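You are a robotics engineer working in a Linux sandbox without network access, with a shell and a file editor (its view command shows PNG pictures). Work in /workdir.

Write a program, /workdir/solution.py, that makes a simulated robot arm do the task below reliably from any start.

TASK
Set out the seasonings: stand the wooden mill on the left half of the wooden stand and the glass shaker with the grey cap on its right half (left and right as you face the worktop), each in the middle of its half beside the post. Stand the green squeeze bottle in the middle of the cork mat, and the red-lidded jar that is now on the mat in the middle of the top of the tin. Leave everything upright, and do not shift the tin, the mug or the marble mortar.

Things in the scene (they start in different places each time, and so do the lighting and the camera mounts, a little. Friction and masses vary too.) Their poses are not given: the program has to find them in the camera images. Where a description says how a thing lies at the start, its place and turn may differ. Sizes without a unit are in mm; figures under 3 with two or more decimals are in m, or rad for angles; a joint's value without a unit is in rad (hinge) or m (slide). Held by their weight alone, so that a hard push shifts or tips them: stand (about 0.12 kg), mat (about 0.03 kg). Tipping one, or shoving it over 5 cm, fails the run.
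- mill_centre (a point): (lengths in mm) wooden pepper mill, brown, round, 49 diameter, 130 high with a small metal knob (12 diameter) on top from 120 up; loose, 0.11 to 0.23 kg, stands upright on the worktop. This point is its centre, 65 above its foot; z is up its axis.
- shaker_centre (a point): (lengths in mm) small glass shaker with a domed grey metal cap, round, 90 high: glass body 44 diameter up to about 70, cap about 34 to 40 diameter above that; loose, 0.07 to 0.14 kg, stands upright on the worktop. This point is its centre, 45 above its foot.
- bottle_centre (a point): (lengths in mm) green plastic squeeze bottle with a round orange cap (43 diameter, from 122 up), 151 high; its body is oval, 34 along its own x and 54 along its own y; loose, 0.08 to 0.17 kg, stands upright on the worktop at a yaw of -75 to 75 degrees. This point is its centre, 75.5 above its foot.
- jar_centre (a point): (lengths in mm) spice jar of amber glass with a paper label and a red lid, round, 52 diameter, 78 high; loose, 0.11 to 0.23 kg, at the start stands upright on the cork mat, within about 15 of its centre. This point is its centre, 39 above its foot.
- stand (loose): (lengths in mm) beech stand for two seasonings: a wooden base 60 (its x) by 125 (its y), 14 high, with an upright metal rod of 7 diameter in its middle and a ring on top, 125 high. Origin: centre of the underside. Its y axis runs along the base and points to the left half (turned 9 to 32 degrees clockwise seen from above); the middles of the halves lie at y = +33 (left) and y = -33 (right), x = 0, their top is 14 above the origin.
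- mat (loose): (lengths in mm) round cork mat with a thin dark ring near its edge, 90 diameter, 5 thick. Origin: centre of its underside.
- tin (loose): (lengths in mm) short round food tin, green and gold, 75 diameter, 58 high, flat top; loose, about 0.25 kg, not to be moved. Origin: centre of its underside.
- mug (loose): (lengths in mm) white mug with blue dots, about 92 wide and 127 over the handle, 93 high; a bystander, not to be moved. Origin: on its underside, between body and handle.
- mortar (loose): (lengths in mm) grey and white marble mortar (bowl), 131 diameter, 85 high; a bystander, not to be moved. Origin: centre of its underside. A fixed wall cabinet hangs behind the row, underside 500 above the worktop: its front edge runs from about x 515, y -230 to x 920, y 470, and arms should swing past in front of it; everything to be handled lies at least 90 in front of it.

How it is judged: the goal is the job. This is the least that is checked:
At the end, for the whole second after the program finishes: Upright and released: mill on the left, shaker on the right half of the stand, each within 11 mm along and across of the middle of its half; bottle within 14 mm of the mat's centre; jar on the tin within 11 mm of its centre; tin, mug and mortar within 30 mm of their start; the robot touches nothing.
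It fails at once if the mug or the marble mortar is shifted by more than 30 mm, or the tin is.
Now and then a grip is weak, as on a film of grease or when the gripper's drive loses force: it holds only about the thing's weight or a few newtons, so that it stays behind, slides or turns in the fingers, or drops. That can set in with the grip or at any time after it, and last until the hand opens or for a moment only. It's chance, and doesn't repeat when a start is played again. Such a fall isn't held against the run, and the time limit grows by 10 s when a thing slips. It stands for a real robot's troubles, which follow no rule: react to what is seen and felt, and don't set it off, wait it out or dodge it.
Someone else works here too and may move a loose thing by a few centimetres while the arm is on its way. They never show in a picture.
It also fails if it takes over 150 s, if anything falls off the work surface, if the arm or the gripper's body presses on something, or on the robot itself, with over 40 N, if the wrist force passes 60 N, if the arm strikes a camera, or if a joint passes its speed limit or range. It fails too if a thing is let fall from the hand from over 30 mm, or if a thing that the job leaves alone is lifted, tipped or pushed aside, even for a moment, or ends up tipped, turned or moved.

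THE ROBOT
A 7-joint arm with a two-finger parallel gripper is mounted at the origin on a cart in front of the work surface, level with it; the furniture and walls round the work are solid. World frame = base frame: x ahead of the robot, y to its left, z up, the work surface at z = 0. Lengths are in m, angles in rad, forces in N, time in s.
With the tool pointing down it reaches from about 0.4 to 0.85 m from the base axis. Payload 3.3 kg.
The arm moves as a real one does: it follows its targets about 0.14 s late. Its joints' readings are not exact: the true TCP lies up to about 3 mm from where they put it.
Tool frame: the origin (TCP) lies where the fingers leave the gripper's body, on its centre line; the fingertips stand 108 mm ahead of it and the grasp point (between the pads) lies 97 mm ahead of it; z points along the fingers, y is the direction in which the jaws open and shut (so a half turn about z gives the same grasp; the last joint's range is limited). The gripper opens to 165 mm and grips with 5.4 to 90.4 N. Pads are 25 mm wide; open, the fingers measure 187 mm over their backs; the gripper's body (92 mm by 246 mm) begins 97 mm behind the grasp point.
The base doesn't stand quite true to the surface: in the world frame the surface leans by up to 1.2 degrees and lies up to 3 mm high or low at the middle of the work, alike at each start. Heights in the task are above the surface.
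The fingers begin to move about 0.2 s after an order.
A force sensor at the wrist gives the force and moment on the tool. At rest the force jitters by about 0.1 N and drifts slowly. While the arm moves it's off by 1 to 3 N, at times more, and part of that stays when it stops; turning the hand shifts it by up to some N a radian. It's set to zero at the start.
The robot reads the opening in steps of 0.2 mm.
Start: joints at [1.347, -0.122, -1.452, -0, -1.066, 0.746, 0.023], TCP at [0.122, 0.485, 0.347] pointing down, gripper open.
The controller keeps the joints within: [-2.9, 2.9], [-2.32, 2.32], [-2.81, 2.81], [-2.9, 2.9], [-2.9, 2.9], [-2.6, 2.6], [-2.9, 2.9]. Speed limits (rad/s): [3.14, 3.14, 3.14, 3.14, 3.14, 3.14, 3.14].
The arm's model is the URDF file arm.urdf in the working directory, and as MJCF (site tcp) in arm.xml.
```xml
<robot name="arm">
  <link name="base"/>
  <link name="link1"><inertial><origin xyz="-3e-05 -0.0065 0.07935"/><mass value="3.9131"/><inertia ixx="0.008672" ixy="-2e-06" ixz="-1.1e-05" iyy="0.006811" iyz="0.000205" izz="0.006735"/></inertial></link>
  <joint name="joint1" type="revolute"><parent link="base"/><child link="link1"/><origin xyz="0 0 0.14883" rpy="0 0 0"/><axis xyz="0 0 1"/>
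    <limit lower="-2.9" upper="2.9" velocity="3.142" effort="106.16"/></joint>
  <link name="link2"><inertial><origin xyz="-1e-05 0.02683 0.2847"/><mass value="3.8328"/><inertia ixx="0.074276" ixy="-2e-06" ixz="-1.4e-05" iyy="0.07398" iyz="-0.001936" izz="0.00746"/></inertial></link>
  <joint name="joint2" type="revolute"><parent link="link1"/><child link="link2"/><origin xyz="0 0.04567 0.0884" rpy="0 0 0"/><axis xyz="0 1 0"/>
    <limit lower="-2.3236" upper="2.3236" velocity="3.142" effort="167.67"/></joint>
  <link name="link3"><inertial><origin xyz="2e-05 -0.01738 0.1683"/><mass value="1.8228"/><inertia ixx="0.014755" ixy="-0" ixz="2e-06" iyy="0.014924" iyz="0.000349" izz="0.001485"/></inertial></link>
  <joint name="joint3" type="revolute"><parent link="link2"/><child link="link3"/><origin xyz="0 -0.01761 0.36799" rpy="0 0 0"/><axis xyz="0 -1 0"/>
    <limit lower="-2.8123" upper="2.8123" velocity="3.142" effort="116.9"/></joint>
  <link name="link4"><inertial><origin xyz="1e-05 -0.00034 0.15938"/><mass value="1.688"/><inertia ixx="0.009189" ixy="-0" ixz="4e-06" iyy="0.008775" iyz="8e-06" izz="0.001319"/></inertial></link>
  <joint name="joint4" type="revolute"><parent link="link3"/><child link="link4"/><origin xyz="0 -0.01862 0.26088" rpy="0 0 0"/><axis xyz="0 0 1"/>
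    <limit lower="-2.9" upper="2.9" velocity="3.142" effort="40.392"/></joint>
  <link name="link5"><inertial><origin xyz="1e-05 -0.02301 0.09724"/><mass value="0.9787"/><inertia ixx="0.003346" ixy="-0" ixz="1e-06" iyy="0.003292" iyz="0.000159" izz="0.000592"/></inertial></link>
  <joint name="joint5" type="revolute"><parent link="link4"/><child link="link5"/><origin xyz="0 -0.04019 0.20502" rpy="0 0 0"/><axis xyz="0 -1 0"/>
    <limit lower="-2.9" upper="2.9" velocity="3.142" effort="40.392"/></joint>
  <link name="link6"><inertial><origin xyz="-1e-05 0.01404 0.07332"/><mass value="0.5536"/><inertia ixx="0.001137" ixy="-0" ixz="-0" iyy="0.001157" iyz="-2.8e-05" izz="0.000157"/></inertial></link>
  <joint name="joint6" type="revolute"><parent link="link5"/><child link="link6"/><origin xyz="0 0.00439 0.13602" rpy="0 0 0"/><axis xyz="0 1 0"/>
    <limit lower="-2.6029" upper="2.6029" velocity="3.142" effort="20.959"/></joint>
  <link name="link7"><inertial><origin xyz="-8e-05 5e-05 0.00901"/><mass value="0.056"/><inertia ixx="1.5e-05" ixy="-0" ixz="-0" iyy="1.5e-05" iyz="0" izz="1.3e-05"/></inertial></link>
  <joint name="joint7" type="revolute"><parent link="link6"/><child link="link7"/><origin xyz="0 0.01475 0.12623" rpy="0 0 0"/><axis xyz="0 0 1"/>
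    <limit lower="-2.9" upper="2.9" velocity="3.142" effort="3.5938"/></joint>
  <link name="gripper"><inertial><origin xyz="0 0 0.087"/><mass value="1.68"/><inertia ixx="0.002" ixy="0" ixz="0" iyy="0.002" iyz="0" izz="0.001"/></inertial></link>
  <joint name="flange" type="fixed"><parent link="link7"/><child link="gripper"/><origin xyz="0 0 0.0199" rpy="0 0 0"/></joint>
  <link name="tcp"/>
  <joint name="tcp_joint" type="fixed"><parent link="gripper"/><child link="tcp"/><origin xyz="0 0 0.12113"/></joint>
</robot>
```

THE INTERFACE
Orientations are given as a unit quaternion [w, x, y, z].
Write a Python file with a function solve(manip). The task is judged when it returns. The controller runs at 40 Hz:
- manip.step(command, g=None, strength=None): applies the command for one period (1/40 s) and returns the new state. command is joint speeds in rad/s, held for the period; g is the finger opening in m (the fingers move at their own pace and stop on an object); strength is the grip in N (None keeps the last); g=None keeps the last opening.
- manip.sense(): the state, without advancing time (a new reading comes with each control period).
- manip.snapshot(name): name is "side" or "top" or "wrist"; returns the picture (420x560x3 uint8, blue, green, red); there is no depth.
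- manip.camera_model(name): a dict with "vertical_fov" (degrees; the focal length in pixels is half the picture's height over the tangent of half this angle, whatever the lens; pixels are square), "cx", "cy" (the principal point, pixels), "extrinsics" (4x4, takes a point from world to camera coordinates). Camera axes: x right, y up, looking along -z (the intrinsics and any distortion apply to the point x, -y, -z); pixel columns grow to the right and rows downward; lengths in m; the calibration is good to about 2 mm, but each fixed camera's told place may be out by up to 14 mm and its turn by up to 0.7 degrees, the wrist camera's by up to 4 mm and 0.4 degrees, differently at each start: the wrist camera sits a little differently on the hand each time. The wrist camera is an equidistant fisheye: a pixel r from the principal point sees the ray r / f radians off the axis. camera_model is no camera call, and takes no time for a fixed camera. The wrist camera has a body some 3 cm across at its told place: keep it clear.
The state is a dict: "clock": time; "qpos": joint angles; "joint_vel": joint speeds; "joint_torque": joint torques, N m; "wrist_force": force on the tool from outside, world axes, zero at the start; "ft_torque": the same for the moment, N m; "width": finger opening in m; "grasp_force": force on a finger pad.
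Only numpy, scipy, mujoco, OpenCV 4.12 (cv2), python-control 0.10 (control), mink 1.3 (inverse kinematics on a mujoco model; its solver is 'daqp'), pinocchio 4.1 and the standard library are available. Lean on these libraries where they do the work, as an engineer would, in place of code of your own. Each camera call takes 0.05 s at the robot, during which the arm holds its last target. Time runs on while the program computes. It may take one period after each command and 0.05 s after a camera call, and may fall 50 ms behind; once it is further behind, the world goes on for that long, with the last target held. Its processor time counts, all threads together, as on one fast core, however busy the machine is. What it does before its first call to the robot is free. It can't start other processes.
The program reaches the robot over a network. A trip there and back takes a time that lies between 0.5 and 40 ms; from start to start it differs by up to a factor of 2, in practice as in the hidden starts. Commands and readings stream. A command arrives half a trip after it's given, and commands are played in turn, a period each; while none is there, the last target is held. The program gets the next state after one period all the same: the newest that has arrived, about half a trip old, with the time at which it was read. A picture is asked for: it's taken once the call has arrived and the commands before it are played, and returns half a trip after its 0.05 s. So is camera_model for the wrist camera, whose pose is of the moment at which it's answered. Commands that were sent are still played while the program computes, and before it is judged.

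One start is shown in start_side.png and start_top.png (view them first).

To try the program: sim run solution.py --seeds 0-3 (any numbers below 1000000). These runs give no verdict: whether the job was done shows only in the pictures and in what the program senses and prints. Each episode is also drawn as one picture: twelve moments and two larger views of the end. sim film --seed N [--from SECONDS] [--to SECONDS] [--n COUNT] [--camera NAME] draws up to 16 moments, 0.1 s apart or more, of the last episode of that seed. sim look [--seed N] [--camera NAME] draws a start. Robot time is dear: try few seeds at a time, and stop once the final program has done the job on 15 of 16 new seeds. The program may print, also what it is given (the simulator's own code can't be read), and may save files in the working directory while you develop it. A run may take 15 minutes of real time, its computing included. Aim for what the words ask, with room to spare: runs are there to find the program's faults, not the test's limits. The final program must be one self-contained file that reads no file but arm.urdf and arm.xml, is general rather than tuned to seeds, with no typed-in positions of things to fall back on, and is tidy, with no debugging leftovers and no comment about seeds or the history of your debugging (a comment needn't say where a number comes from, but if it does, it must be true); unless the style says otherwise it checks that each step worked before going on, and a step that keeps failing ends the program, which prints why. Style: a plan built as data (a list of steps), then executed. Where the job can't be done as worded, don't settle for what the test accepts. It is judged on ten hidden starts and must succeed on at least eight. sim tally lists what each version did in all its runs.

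View /workdir/start_side.png

View /workdir/start_top.png

```bash
cd /workdir; ls -la; cat arm.xml; sim --help; nproc; python -V
```

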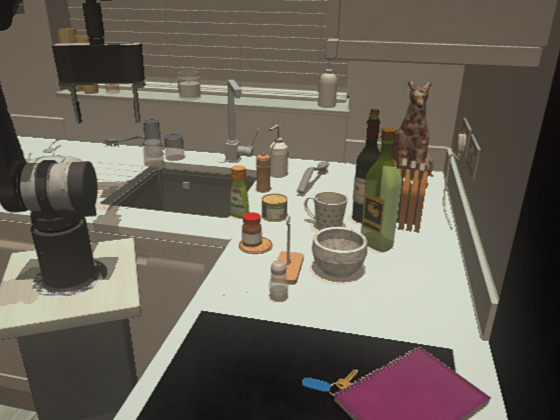

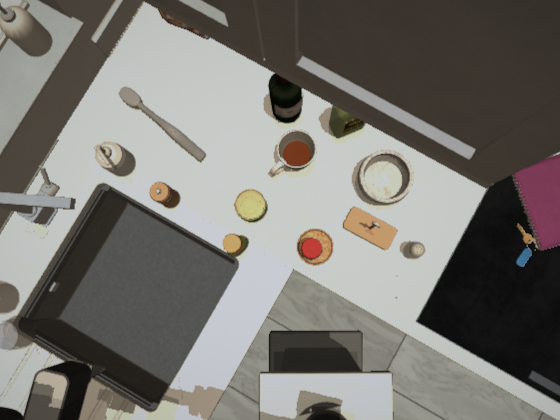

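```text
total 572
drwxr-xr-x  3 agent agent   4096 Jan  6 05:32 .
drwxr-xr-x 23 root  root    4096 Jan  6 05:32 ..
-rw-r--r--  1 agent agent   3474 Jan  1  1970 arm.urdf
-rw-r--r--  1 agent agent   2413 Jan  1  1970 arm.xml
drwxr-xr-x  2 agent agent   4096 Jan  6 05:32 pics
-rw-r--r--  1 agent agent 304164 Jan  1  1970 start_side.png
-rw-r--r--  1 agent agent 256533 Jan  1  1970 start_top.png
<mujoco model="arm">
  <compiler angle="radian" eulerseq="XYZ"/>
  <worldbody>
    <body name="link1" pos="0 0 0.14883" euler="0 0 0">
      <joint name="joint1" axis="0 0 1" range="-2.9 2.9" armature="0.672"/>
      <inertial pos="-3e-05 -0.0065 0.07935" mass="3.9131" fullinertia="0.008672 0.006811 0.006735 -2e-06 -1.1e-05 0.000205"/>
      <body name="link2" pos="0 0.04567 0.0884" euler="0 0 0">
        <joint name="joint2" axis="0 1 0" range="-2.3236 2.3236" armature="1.05"/>
        <inertial pos="-1e-05 0.02683 0.2847" mass="3.8328" fullinertia="0.074276 0.07398 0.00746 -2e-06 -1.4e-05 -0.001936"/>
        <body name="link3" pos="0 -0.01761 0.36799" euler="0 0 0">
          <joint name="joint3" axis="0 -1 0" range="-2.8123 2.8123" armature="0.514"/>
          <inertial pos="2e-05 -0.01738 0.1683" mass="1.8228" fullinertia="0.014755 0.014924 0.001485 -0 2e-06 0.000349"/>
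          <body name="link4" pos="0 -0.01862 0.26088" euler="0 0 0">
            <joint name="joint4" axis="0 0 1" range="-2.9 2.9" armature="0.079"/>
            <inertial pos="1e-05 -0.00034 0.15938" mass="1.688" fullinertia="0.009189 0.008775 0.001319 -0 4e-06 8e-06"/>
            <body name="link5" pos="0 -0.04019 0.20502" euler="0 0 0">
              <joint name="joint5" axis="0 -1 0" range="-2.9 2.9" armature="0.0869"/>
              <inertial pos="1e-05 -0.02301 0.09724" mass="0.9787" fullinertia="0.003346 0.003292 0.000592 -0 1e-06 0.000159"/>
              <body name="link6" pos="0 0.00439 0.13602" euler="0 0 0">
                <joint name="joint6" axis="0 1 0" range="-2.6029 2.6029" armature="0.0418"/>
                <inertial pos="-1e-05 0.01404 0.07332" mass="0.5536" fullinertia="0.001137 0.001157 0.000157 -0 -0 -2.8e-05"/>
                <body name="link7" pos="0 0.01475 0.12623" euler="0 0 0">
                  <joint name="joint7" axis="0 0 1" range="-2.9 2.9" armature="0.0065"/>
                  <inertial pos="-8e-05 5e-05 0.00901" mass="0.056" fullinertia="1.5e-05 1.5e-05 1.3e-05 -0 -0 0"/>
                  <body name="gripper" pos="0 0 0.0199" euler="0 0 0">
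                    <inertial pos="0 0 0.087" mass="1.68" diaginertia="0.002 0.002 0.001"/>
                    <site name="tcp" pos="0 0 0.12113"/>
                  </body>
                </body>
              </body>
            </body>
          </body>
        </body>
      </body>
    </body>
  </worldbody>
</mujoco>usage: sim [-h] {run,look,film,tally} ...

positional arguments:
  {run,look,film,tally}

options:
  -h, --help            show this help message and exit
4
Python 3.13.15
```

```bash
cd /workdir; sim run --help; sim look --help; sim film --help; ls pics; for s in 1 2 3; do sim look --seed $s; done; sim look --seed 1 --camera wrist; ls pics
```

```text
usage: sim run [-h] [--seeds SEEDS] [--film] program

positional arguments:
  program

options:
  -h, --help     show this help message and exit
  --seeds SEEDS
  --film
usage: sim look [-h] [--seed SEED] [--camera CAMERA]

options:
  -h, --help       show this help message and exit
  --seed SEED
  --camera CAMERA
usage: sim film [-h] [--seed SEED] [--from START] [--to STOP] [--n N]
                [--camera CAMERA]

options:
  -h, --help       show this help message and exit
  --seed SEED
  --from START
  --to STOP
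  --n N
  --camera CAMERA
picture: /workdir/pics/look_1.png
picture: /workdir/pics/look_2.png
picture: /workdir/pics/look_3.png
picture: /workdir/pics/look_4.png
look_1.png
look_2.png
look_3.png
look_4.png
```

View /workdir/pics/look_1.png

View /workdir/pics/look_2.png

View /workdir/pics/look_4.png

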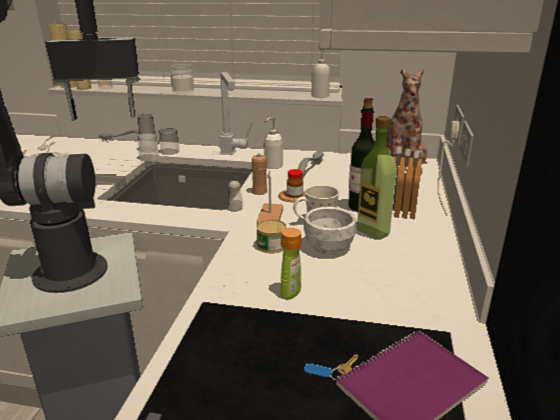

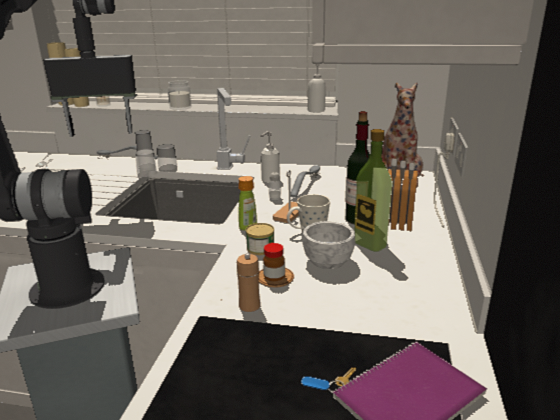

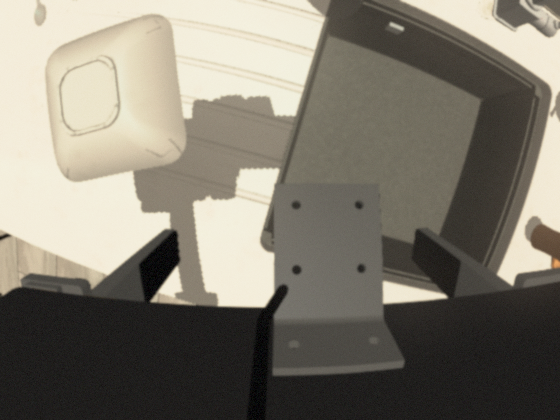

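```bash
cd /workdir; mkdir -p dev looks; for s in $(seq 0 23); do for c in top side; do p=$(sim look --seed $s --camera $c | awk '{print $2}'); mv $p looks/${c}_$s.png; done; done
cat > dev/mont.py <<E
import cv2,numpy as np
ims=[cv2.resize(cv2.imread(f'looks/top_{s}.png')[60:340,80:480],None,fx=1.25,fy=1.25) for s in range(12)]
cv2.imwrite('pics/m.png',np.vstack([np.hstack(ims[i:i+3]) for i in range(0,12,3)]))
E
python dev/mont.py
cat > dev/p0.py <<E
import numpy as np, pickle
def solve(m):
    np.set_printoptions(precision=4,suppress=True)
    print(m.sense())
    for c in ('top','side','wrist'): print(c,m.camera_model(c))
    print(m.sense())
E
sim run dev/p0.py --seeds 0-1
```

View /workdir/pics/m.png

```text
seed 0: ran (1.32 s)
  peaks (forces smoothed over 0.04 s; joint_speed as a share of its limit): {'wrist_N': 0.14, 'joint_speed': 0.0}
  printed:
    {'clock': 0.0, 'qpos': array([ 1.349 , -0.1201, -1.4545,  0.0018, -1.0671,  0.7438,  0.0225]), 'joint_vel': array([-0.0041, -0.0009, -0.0038,  0.0001,  0.0008,  0.006 ,  0.0005]), 'joint_torque': array([ -0.2877, -22.7995,  26.5848,  -1.2406,   2.4767,   0.106 ,
             0.009 ]), 'wrist_force': array([0., 0., 0.]), 'ft_torque': array([-0.0021, -0.0013, -0.0031]), 'grasp_force': 0.0, 'width': 0.165288}
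    top {'vertical_fov': 41.17818081316168, 'cx': 292.23900734071134, 'cy': 214.05558990735625, 'extrinsics': array([[-0.0031, -1.    , -0.0086,  0.0829],
           [ 0.9955, -0.0039,  0.0945, -0.5509],
           [-0.0945, -0.0082,  0.9955, -1.3374],
           [ 0.    ,  0.    ,  0.    ,  1.    ]])}
    side {'vertical_fov': 46.40064516634499, 'cx': 274.99858168321884, 'cy': 207.37899782142296, 'extrinsics': array([[ 0.944 , -0.3274, -0.041 , -0.4728],
           [ 0.1665,  0.3655,  0.9158, -0.1723],
           [-0.2848, -0.8714,  0.3995, -1.1409],
           [ 0.    ,  0.    ,  0.    ,  1.    ]])}
    wrist {'vertical_fov': 65.70646984690485, 'cx': 280.51402601857365, 'cy': 207.66703332388053, 'extrinsics': array([[ 0.9703, -0.2418, -0.0005,  0.0148],
           [ 0.2353,  0.945 , -0.2273, -0.4581],
           [ 0.0554,  0.2204,  0.9738, -0.5638],
           [ 0.    ,  0.    ,  0.    ,  1.    ]])}
    {'clock': 0.0083, 'qpos': array([ 1.349 , -0.1201, -1.4545,  0.0018, -1.0671,  0.7439,  0.0225]), 'joint_vel': array([-0.0012,  0.    , -0.0016,  0.0026, -0.0073,  0.0018, -0.0005]), 'joint_torque': array([ -0.2773, -22.8027,  26.5829,  -1.2417,   2.4862,   0.1029,
             0.0186]), 'wrist_force': array([-0.1611, -0.1034, -0.0118]), 'ft_torque': array([-0.0097, -0.0062,  0.0042]), 'grasp_force': 0.0, 'width': 0.165288}
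seed 1: ran (1.31 s)
  peaks (forces smoothed over 0.04 s; joint_speed as a share of its limit): {'wrist_N': 0.14, 'joint_speed': 0.0}
  printed:
    {'clock': 0.0, 'qpos': array([ 1.349 , -0.1201, -1.4545,  0.0018, -1.0671,  0.7439,  0.0225]), 'joint_vel': array([-0.0035,  0.0005,  0.0036,  0.0035,  0.0013,  0.003 ,  0.0016]), 'joint_torque': array([ -0.2864, -22.79  ,  26.5894,  -1.2293,   2.4851,   0.1096,
             0.0088]), 'wrist_force': array([0., 0., 0.]), 'ft_torque': array([ 0.0031, -0.0071,  0.0021]), 'grasp_force': 0.0, 'width': 0.165288}
    top {'vertical_fov': 41.17818081316168, 'cx': 292.23900734071134, 'cy': 214.05558990735625, 'extrinsics': array([[-0.019 , -0.9998, -0.0098,  0.0835],
           [ 0.9973, -0.0197,  0.0705, -0.5066],
           [-0.0707, -0.0084,  0.9975, -1.3402],
           [ 0.    ,  0.    ,  0.    ,  1.    ]])}
    side {'vertical_fov': 46.40064516634499, 'cx': 274.99858168321884, 'cy': 207.37899782142296, 'extrinsics': array([[ 0.9481, -0.3171, -0.0254, -0.4867],
           [ 0.1592,  0.4038,  0.9009, -0.1469],
           [-0.2754, -0.8582,  0.4333, -1.1501],
           [ 0.    ,  0.    ,  0.    ,  1.    ]])}
    wrist {'vertical_fov': 65.70646984690485, 'cx': 280.51402601857365, 'cy': 207.66703332388053, 'extrinsics': array([[ 0.9703, -0.2418, -0.0005,  0.0148],
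           [ 0.2353,  0.945 , -0.2273, -0.4581],
           [ 0.0554,  0.2204,  0.9738, -0.5638],
           [ 0.    ,  0.    ,  0.    ,  1.    ]])}
    {'clock': 0.0083, 'qpos': array([ 1.349 , -0.1201, -1.4545,  0.0018, -1.0671,  0.7439,  0.0225]), 'joint_vel': array([-0.0019,  0.0024, -0.002 , -0.0004, -0.0023, -0.0001,  0.0007]), 'joint_torque': array([ -0.2762, -22.7894,  26.5925,  -1.2444,   2.4737,   0.1076,
             0.0063]), 'wrist_force': array([ 0.0944, -0.0871, -0.2056]), 'ft_torque': array([-0.0059, -0.0046, -0.0004]), 'grasp_force': 0.0, 'width': 0.165288}
2 run
```

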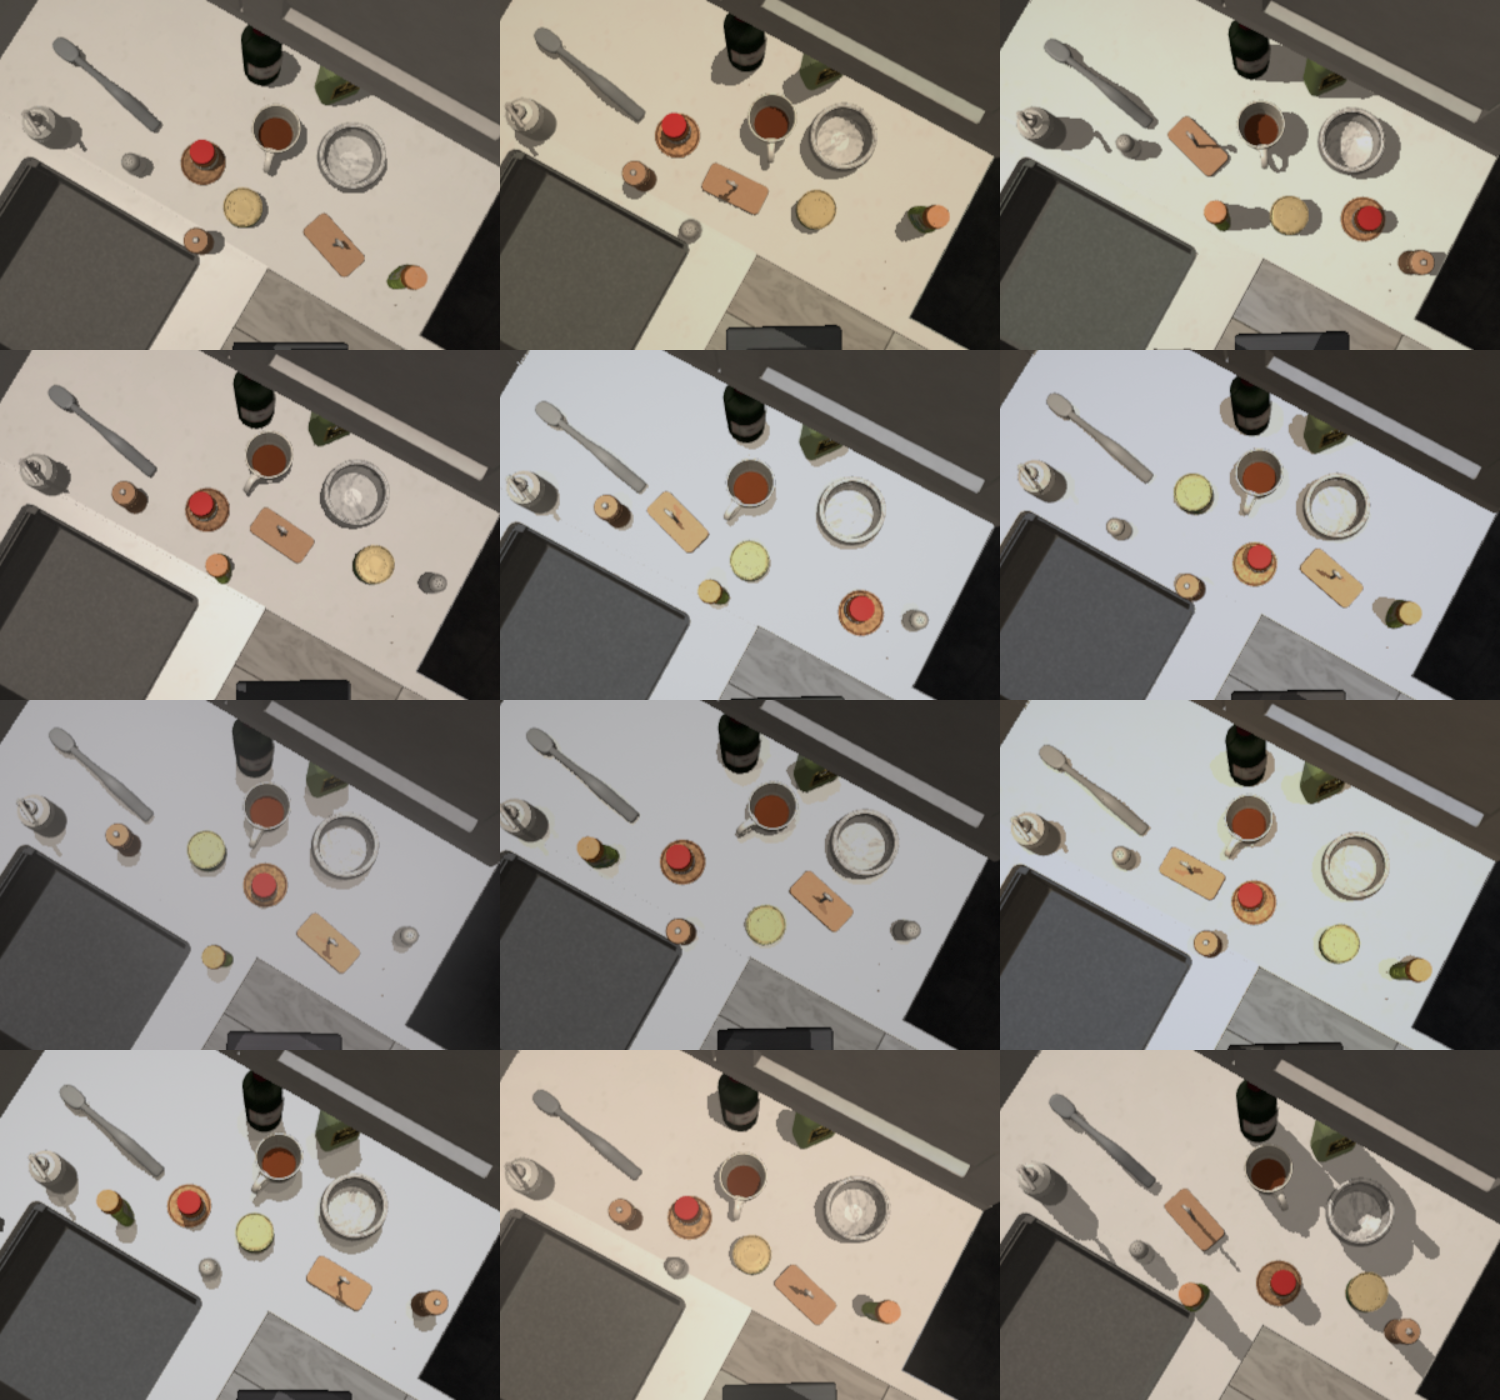

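```bash
cd /workdir; cat > dev/z.py <<E
import cv2,numpy as np
a=cv2.resize(cv2.imread('looks/side_0.png')[60:320,180:480],None,fx=4,fy=4,interpolation=cv2.INTER_CUBIC)
cv2.imwrite('pics/a.png',a)
a=cv2.resize(cv2.imread('looks/top_0.png')[20:340,20:480],None,fx=3,fy=3,interpolation=cv2.INTER_CUBIC)
cv2.imwrite('pics/b.png',a)
E
python dev/z.py
```

View /workdir/pics/a.png

View /workdir/pics/b.png

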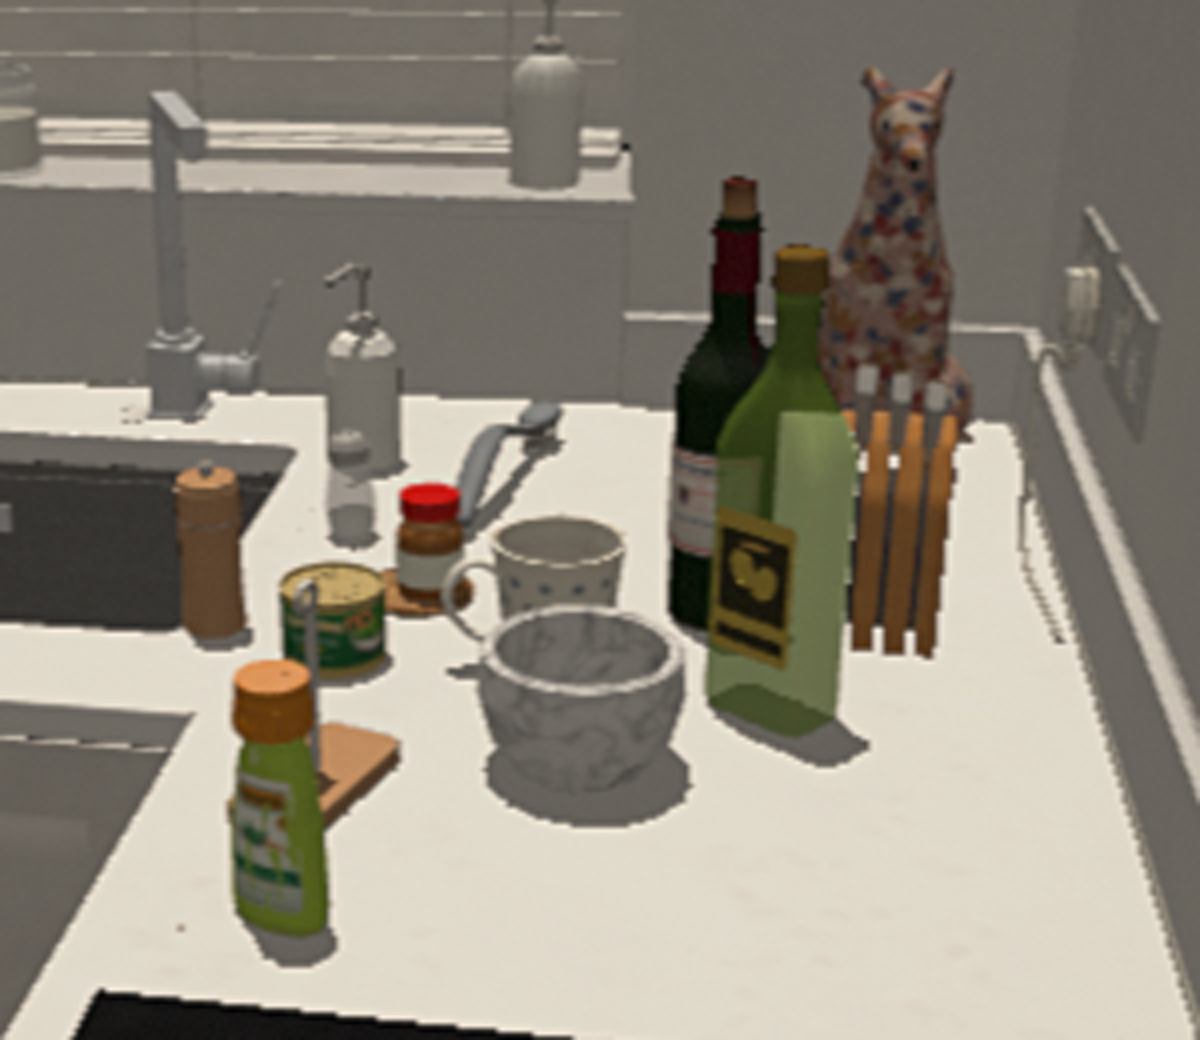

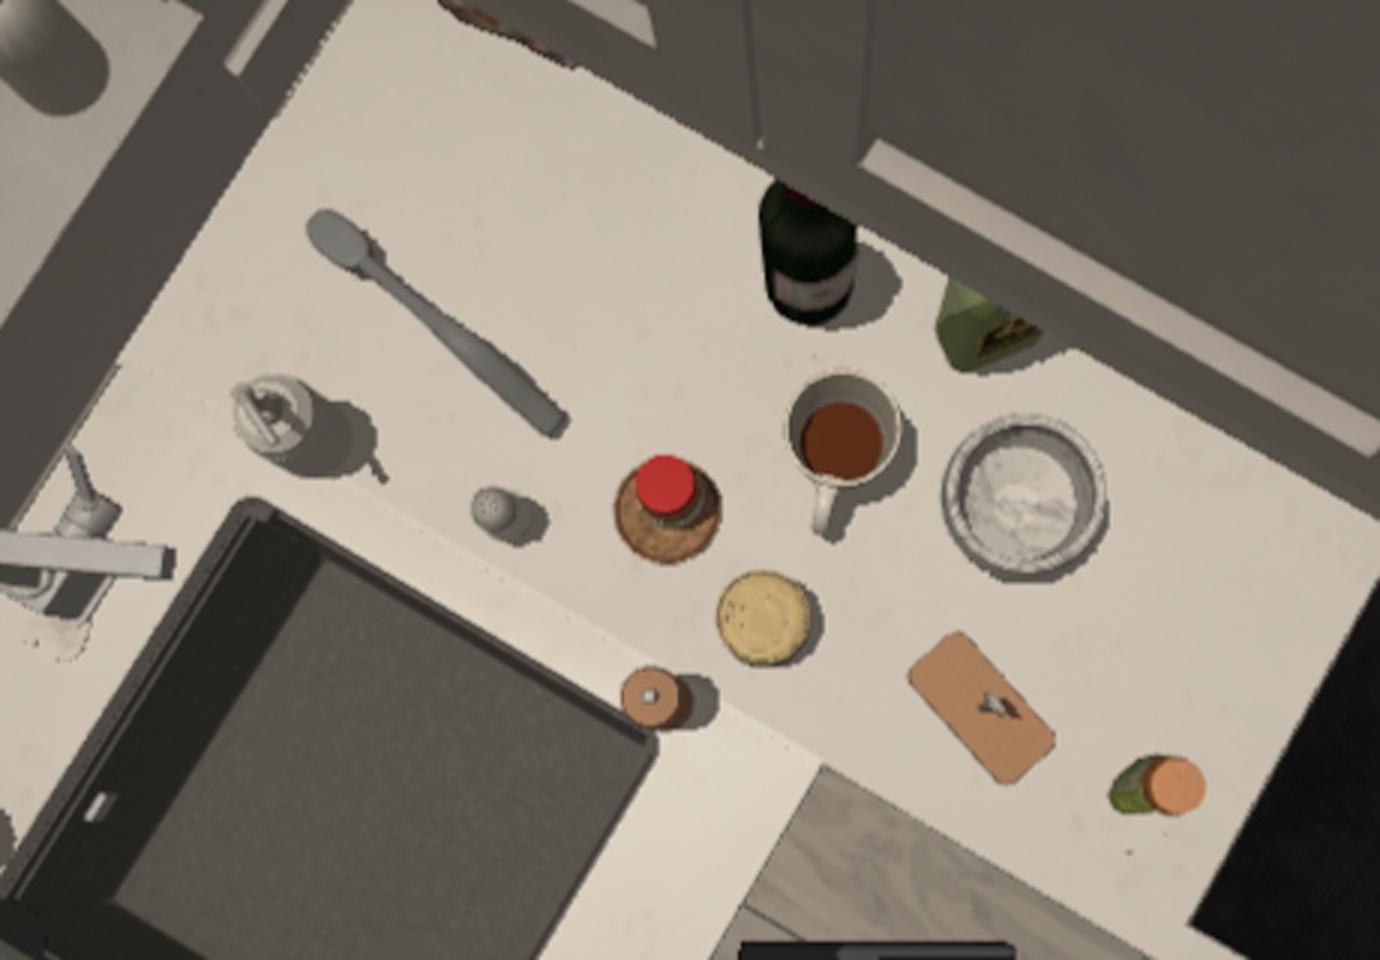

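```bash
cd /workdir; cat > dev/tri.py <<E
import numpy as np
np.set_printoptions(precision=3,suppress=True)
T=dict(f=210/np.tan(np.radians(41.178/2)),c=(292.24,214.06),E=np.array([[-0.0031,-1,-0.0086,0.0829],[0.9955,-0.0039,0.0945,-0.5509],[-0.0945,-0.0082,0.9955,-1.3374]]))
S=dict(f=210/np.tan(np.radians(46.4/2)),c=(275,207.38),E=np.array([[0.944,-0.3274,-0.041,-0.4728],[0.1665,0.3655,0.9158,-0.1723],[-0.2848,-0.8714,0.3995,-1.1409]]))
def ray(C,u,v):
    R=C['E'][:,:3];o=-R.T@C['E'][:,3];d=R.T@np.array([(u-C['c'][0])/C['f'],-(v-C['c'][1])/C['f'],-1]);return o,d/np.linalg.norm(d)
t=lambda u,v:ray(T,20+u/3,20+v/3); s=lambda u,v:ray(S,180+u/4,60+v/4)
def pl(r,z): return r[0]+r[1]*(z-r[0][2])/r[1][2]
def tri(a,b):
    k=np.linalg.lstsq(np.c_[a[1],-b[1]],b[0]-a[0],rcond=None)[0];return a[0]+k[0]*a[1],b[0]+k[1]*b[1]
print(t(0,0)[0],s(0,0)[0])
print('wine',pl(t(810,282),0),'oil',pl(t(985,325),0),pl(s(775,705),0))
print('winetop',tri((pl(t(810,282),0),np.array([0,0,1.])),s(740,180)))
print('oiltop',tri((pl(t(985,325),0),np.array([0,0,1.])),s(802,250)))
print('soap',tri(t(262,405),s(362,268)),'tap',tri(t(168,562),s(195,135)))
print('mill',tri(t(650,696),s(206,467)),'bottle',tri(t(1175,786),s(273,676)),'jar',tri(t(665,483),s(430,494)),'tin',tri(t(763,617),s(333,582)),'shk',tri(t(493,508),s(348,437)))
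for n,p in dict(corner=(822,765),edge=(1160,960),sink1=(660,742),sink2=(250,495),hob=(1190,922),hob2=(1378,580),brush=(555,420),brush2=(335,235),mug=(845,440),mortar=(1022,505)).items(): print(n,pl(t(*p),0))
E
python dev/tri.py
```

```text
[0.422 0.07  1.384] [ 0.15  -1.086  0.594]
wine [0.808 0.086 0.   ] oil [ 0.77  -0.061  0.   ] [ 0.749 -0.077  0.   ]
winetop (array([0.808, 0.086, 0.309]), array([0.803, 0.089, 0.309]))
oiltop (array([ 0.77 , -0.061,  0.297]), array([ 0.765, -0.058,  0.297]))
soap (array([0.669, 0.486, 0.176]), array([0.661, 0.488, 0.175])) tap (array([0.54 , 0.502, 0.299]), array([0.528, 0.505, 0.299]))
mill (array([0.457, 0.206, 0.12 ]), array([0.446, 0.208, 0.119])) bottle (array([ 0.389, -0.183,  0.141]), array([ 0.384, -0.182,  0.141])) jar (array([0.626, 0.2  , 0.075]), array([0.614, 0.204, 0.073])) tin (array([0.521, 0.124, 0.051]), array([0.512, 0.126, 0.05 ])) shk (array([0.606, 0.335, 0.08 ]), array([0.594, 0.338, 0.079]))
corner [0.403 0.077 0.   ]
edge [ 0.245 -0.196  0.   ]
sink1 [0.422 0.21  0.   ]
sink2 [0.629 0.555 0.   ]
hob [ 0.275 -0.221  0.   ]
hob2 [ 0.554 -0.383  0.   ]
brush [0.691 0.3   0.   ]
brush2 [0.851 0.489 0.   ]
mug [0.673 0.057 0.   ]
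mortar [ 0.618 -0.09   0.   ]
```

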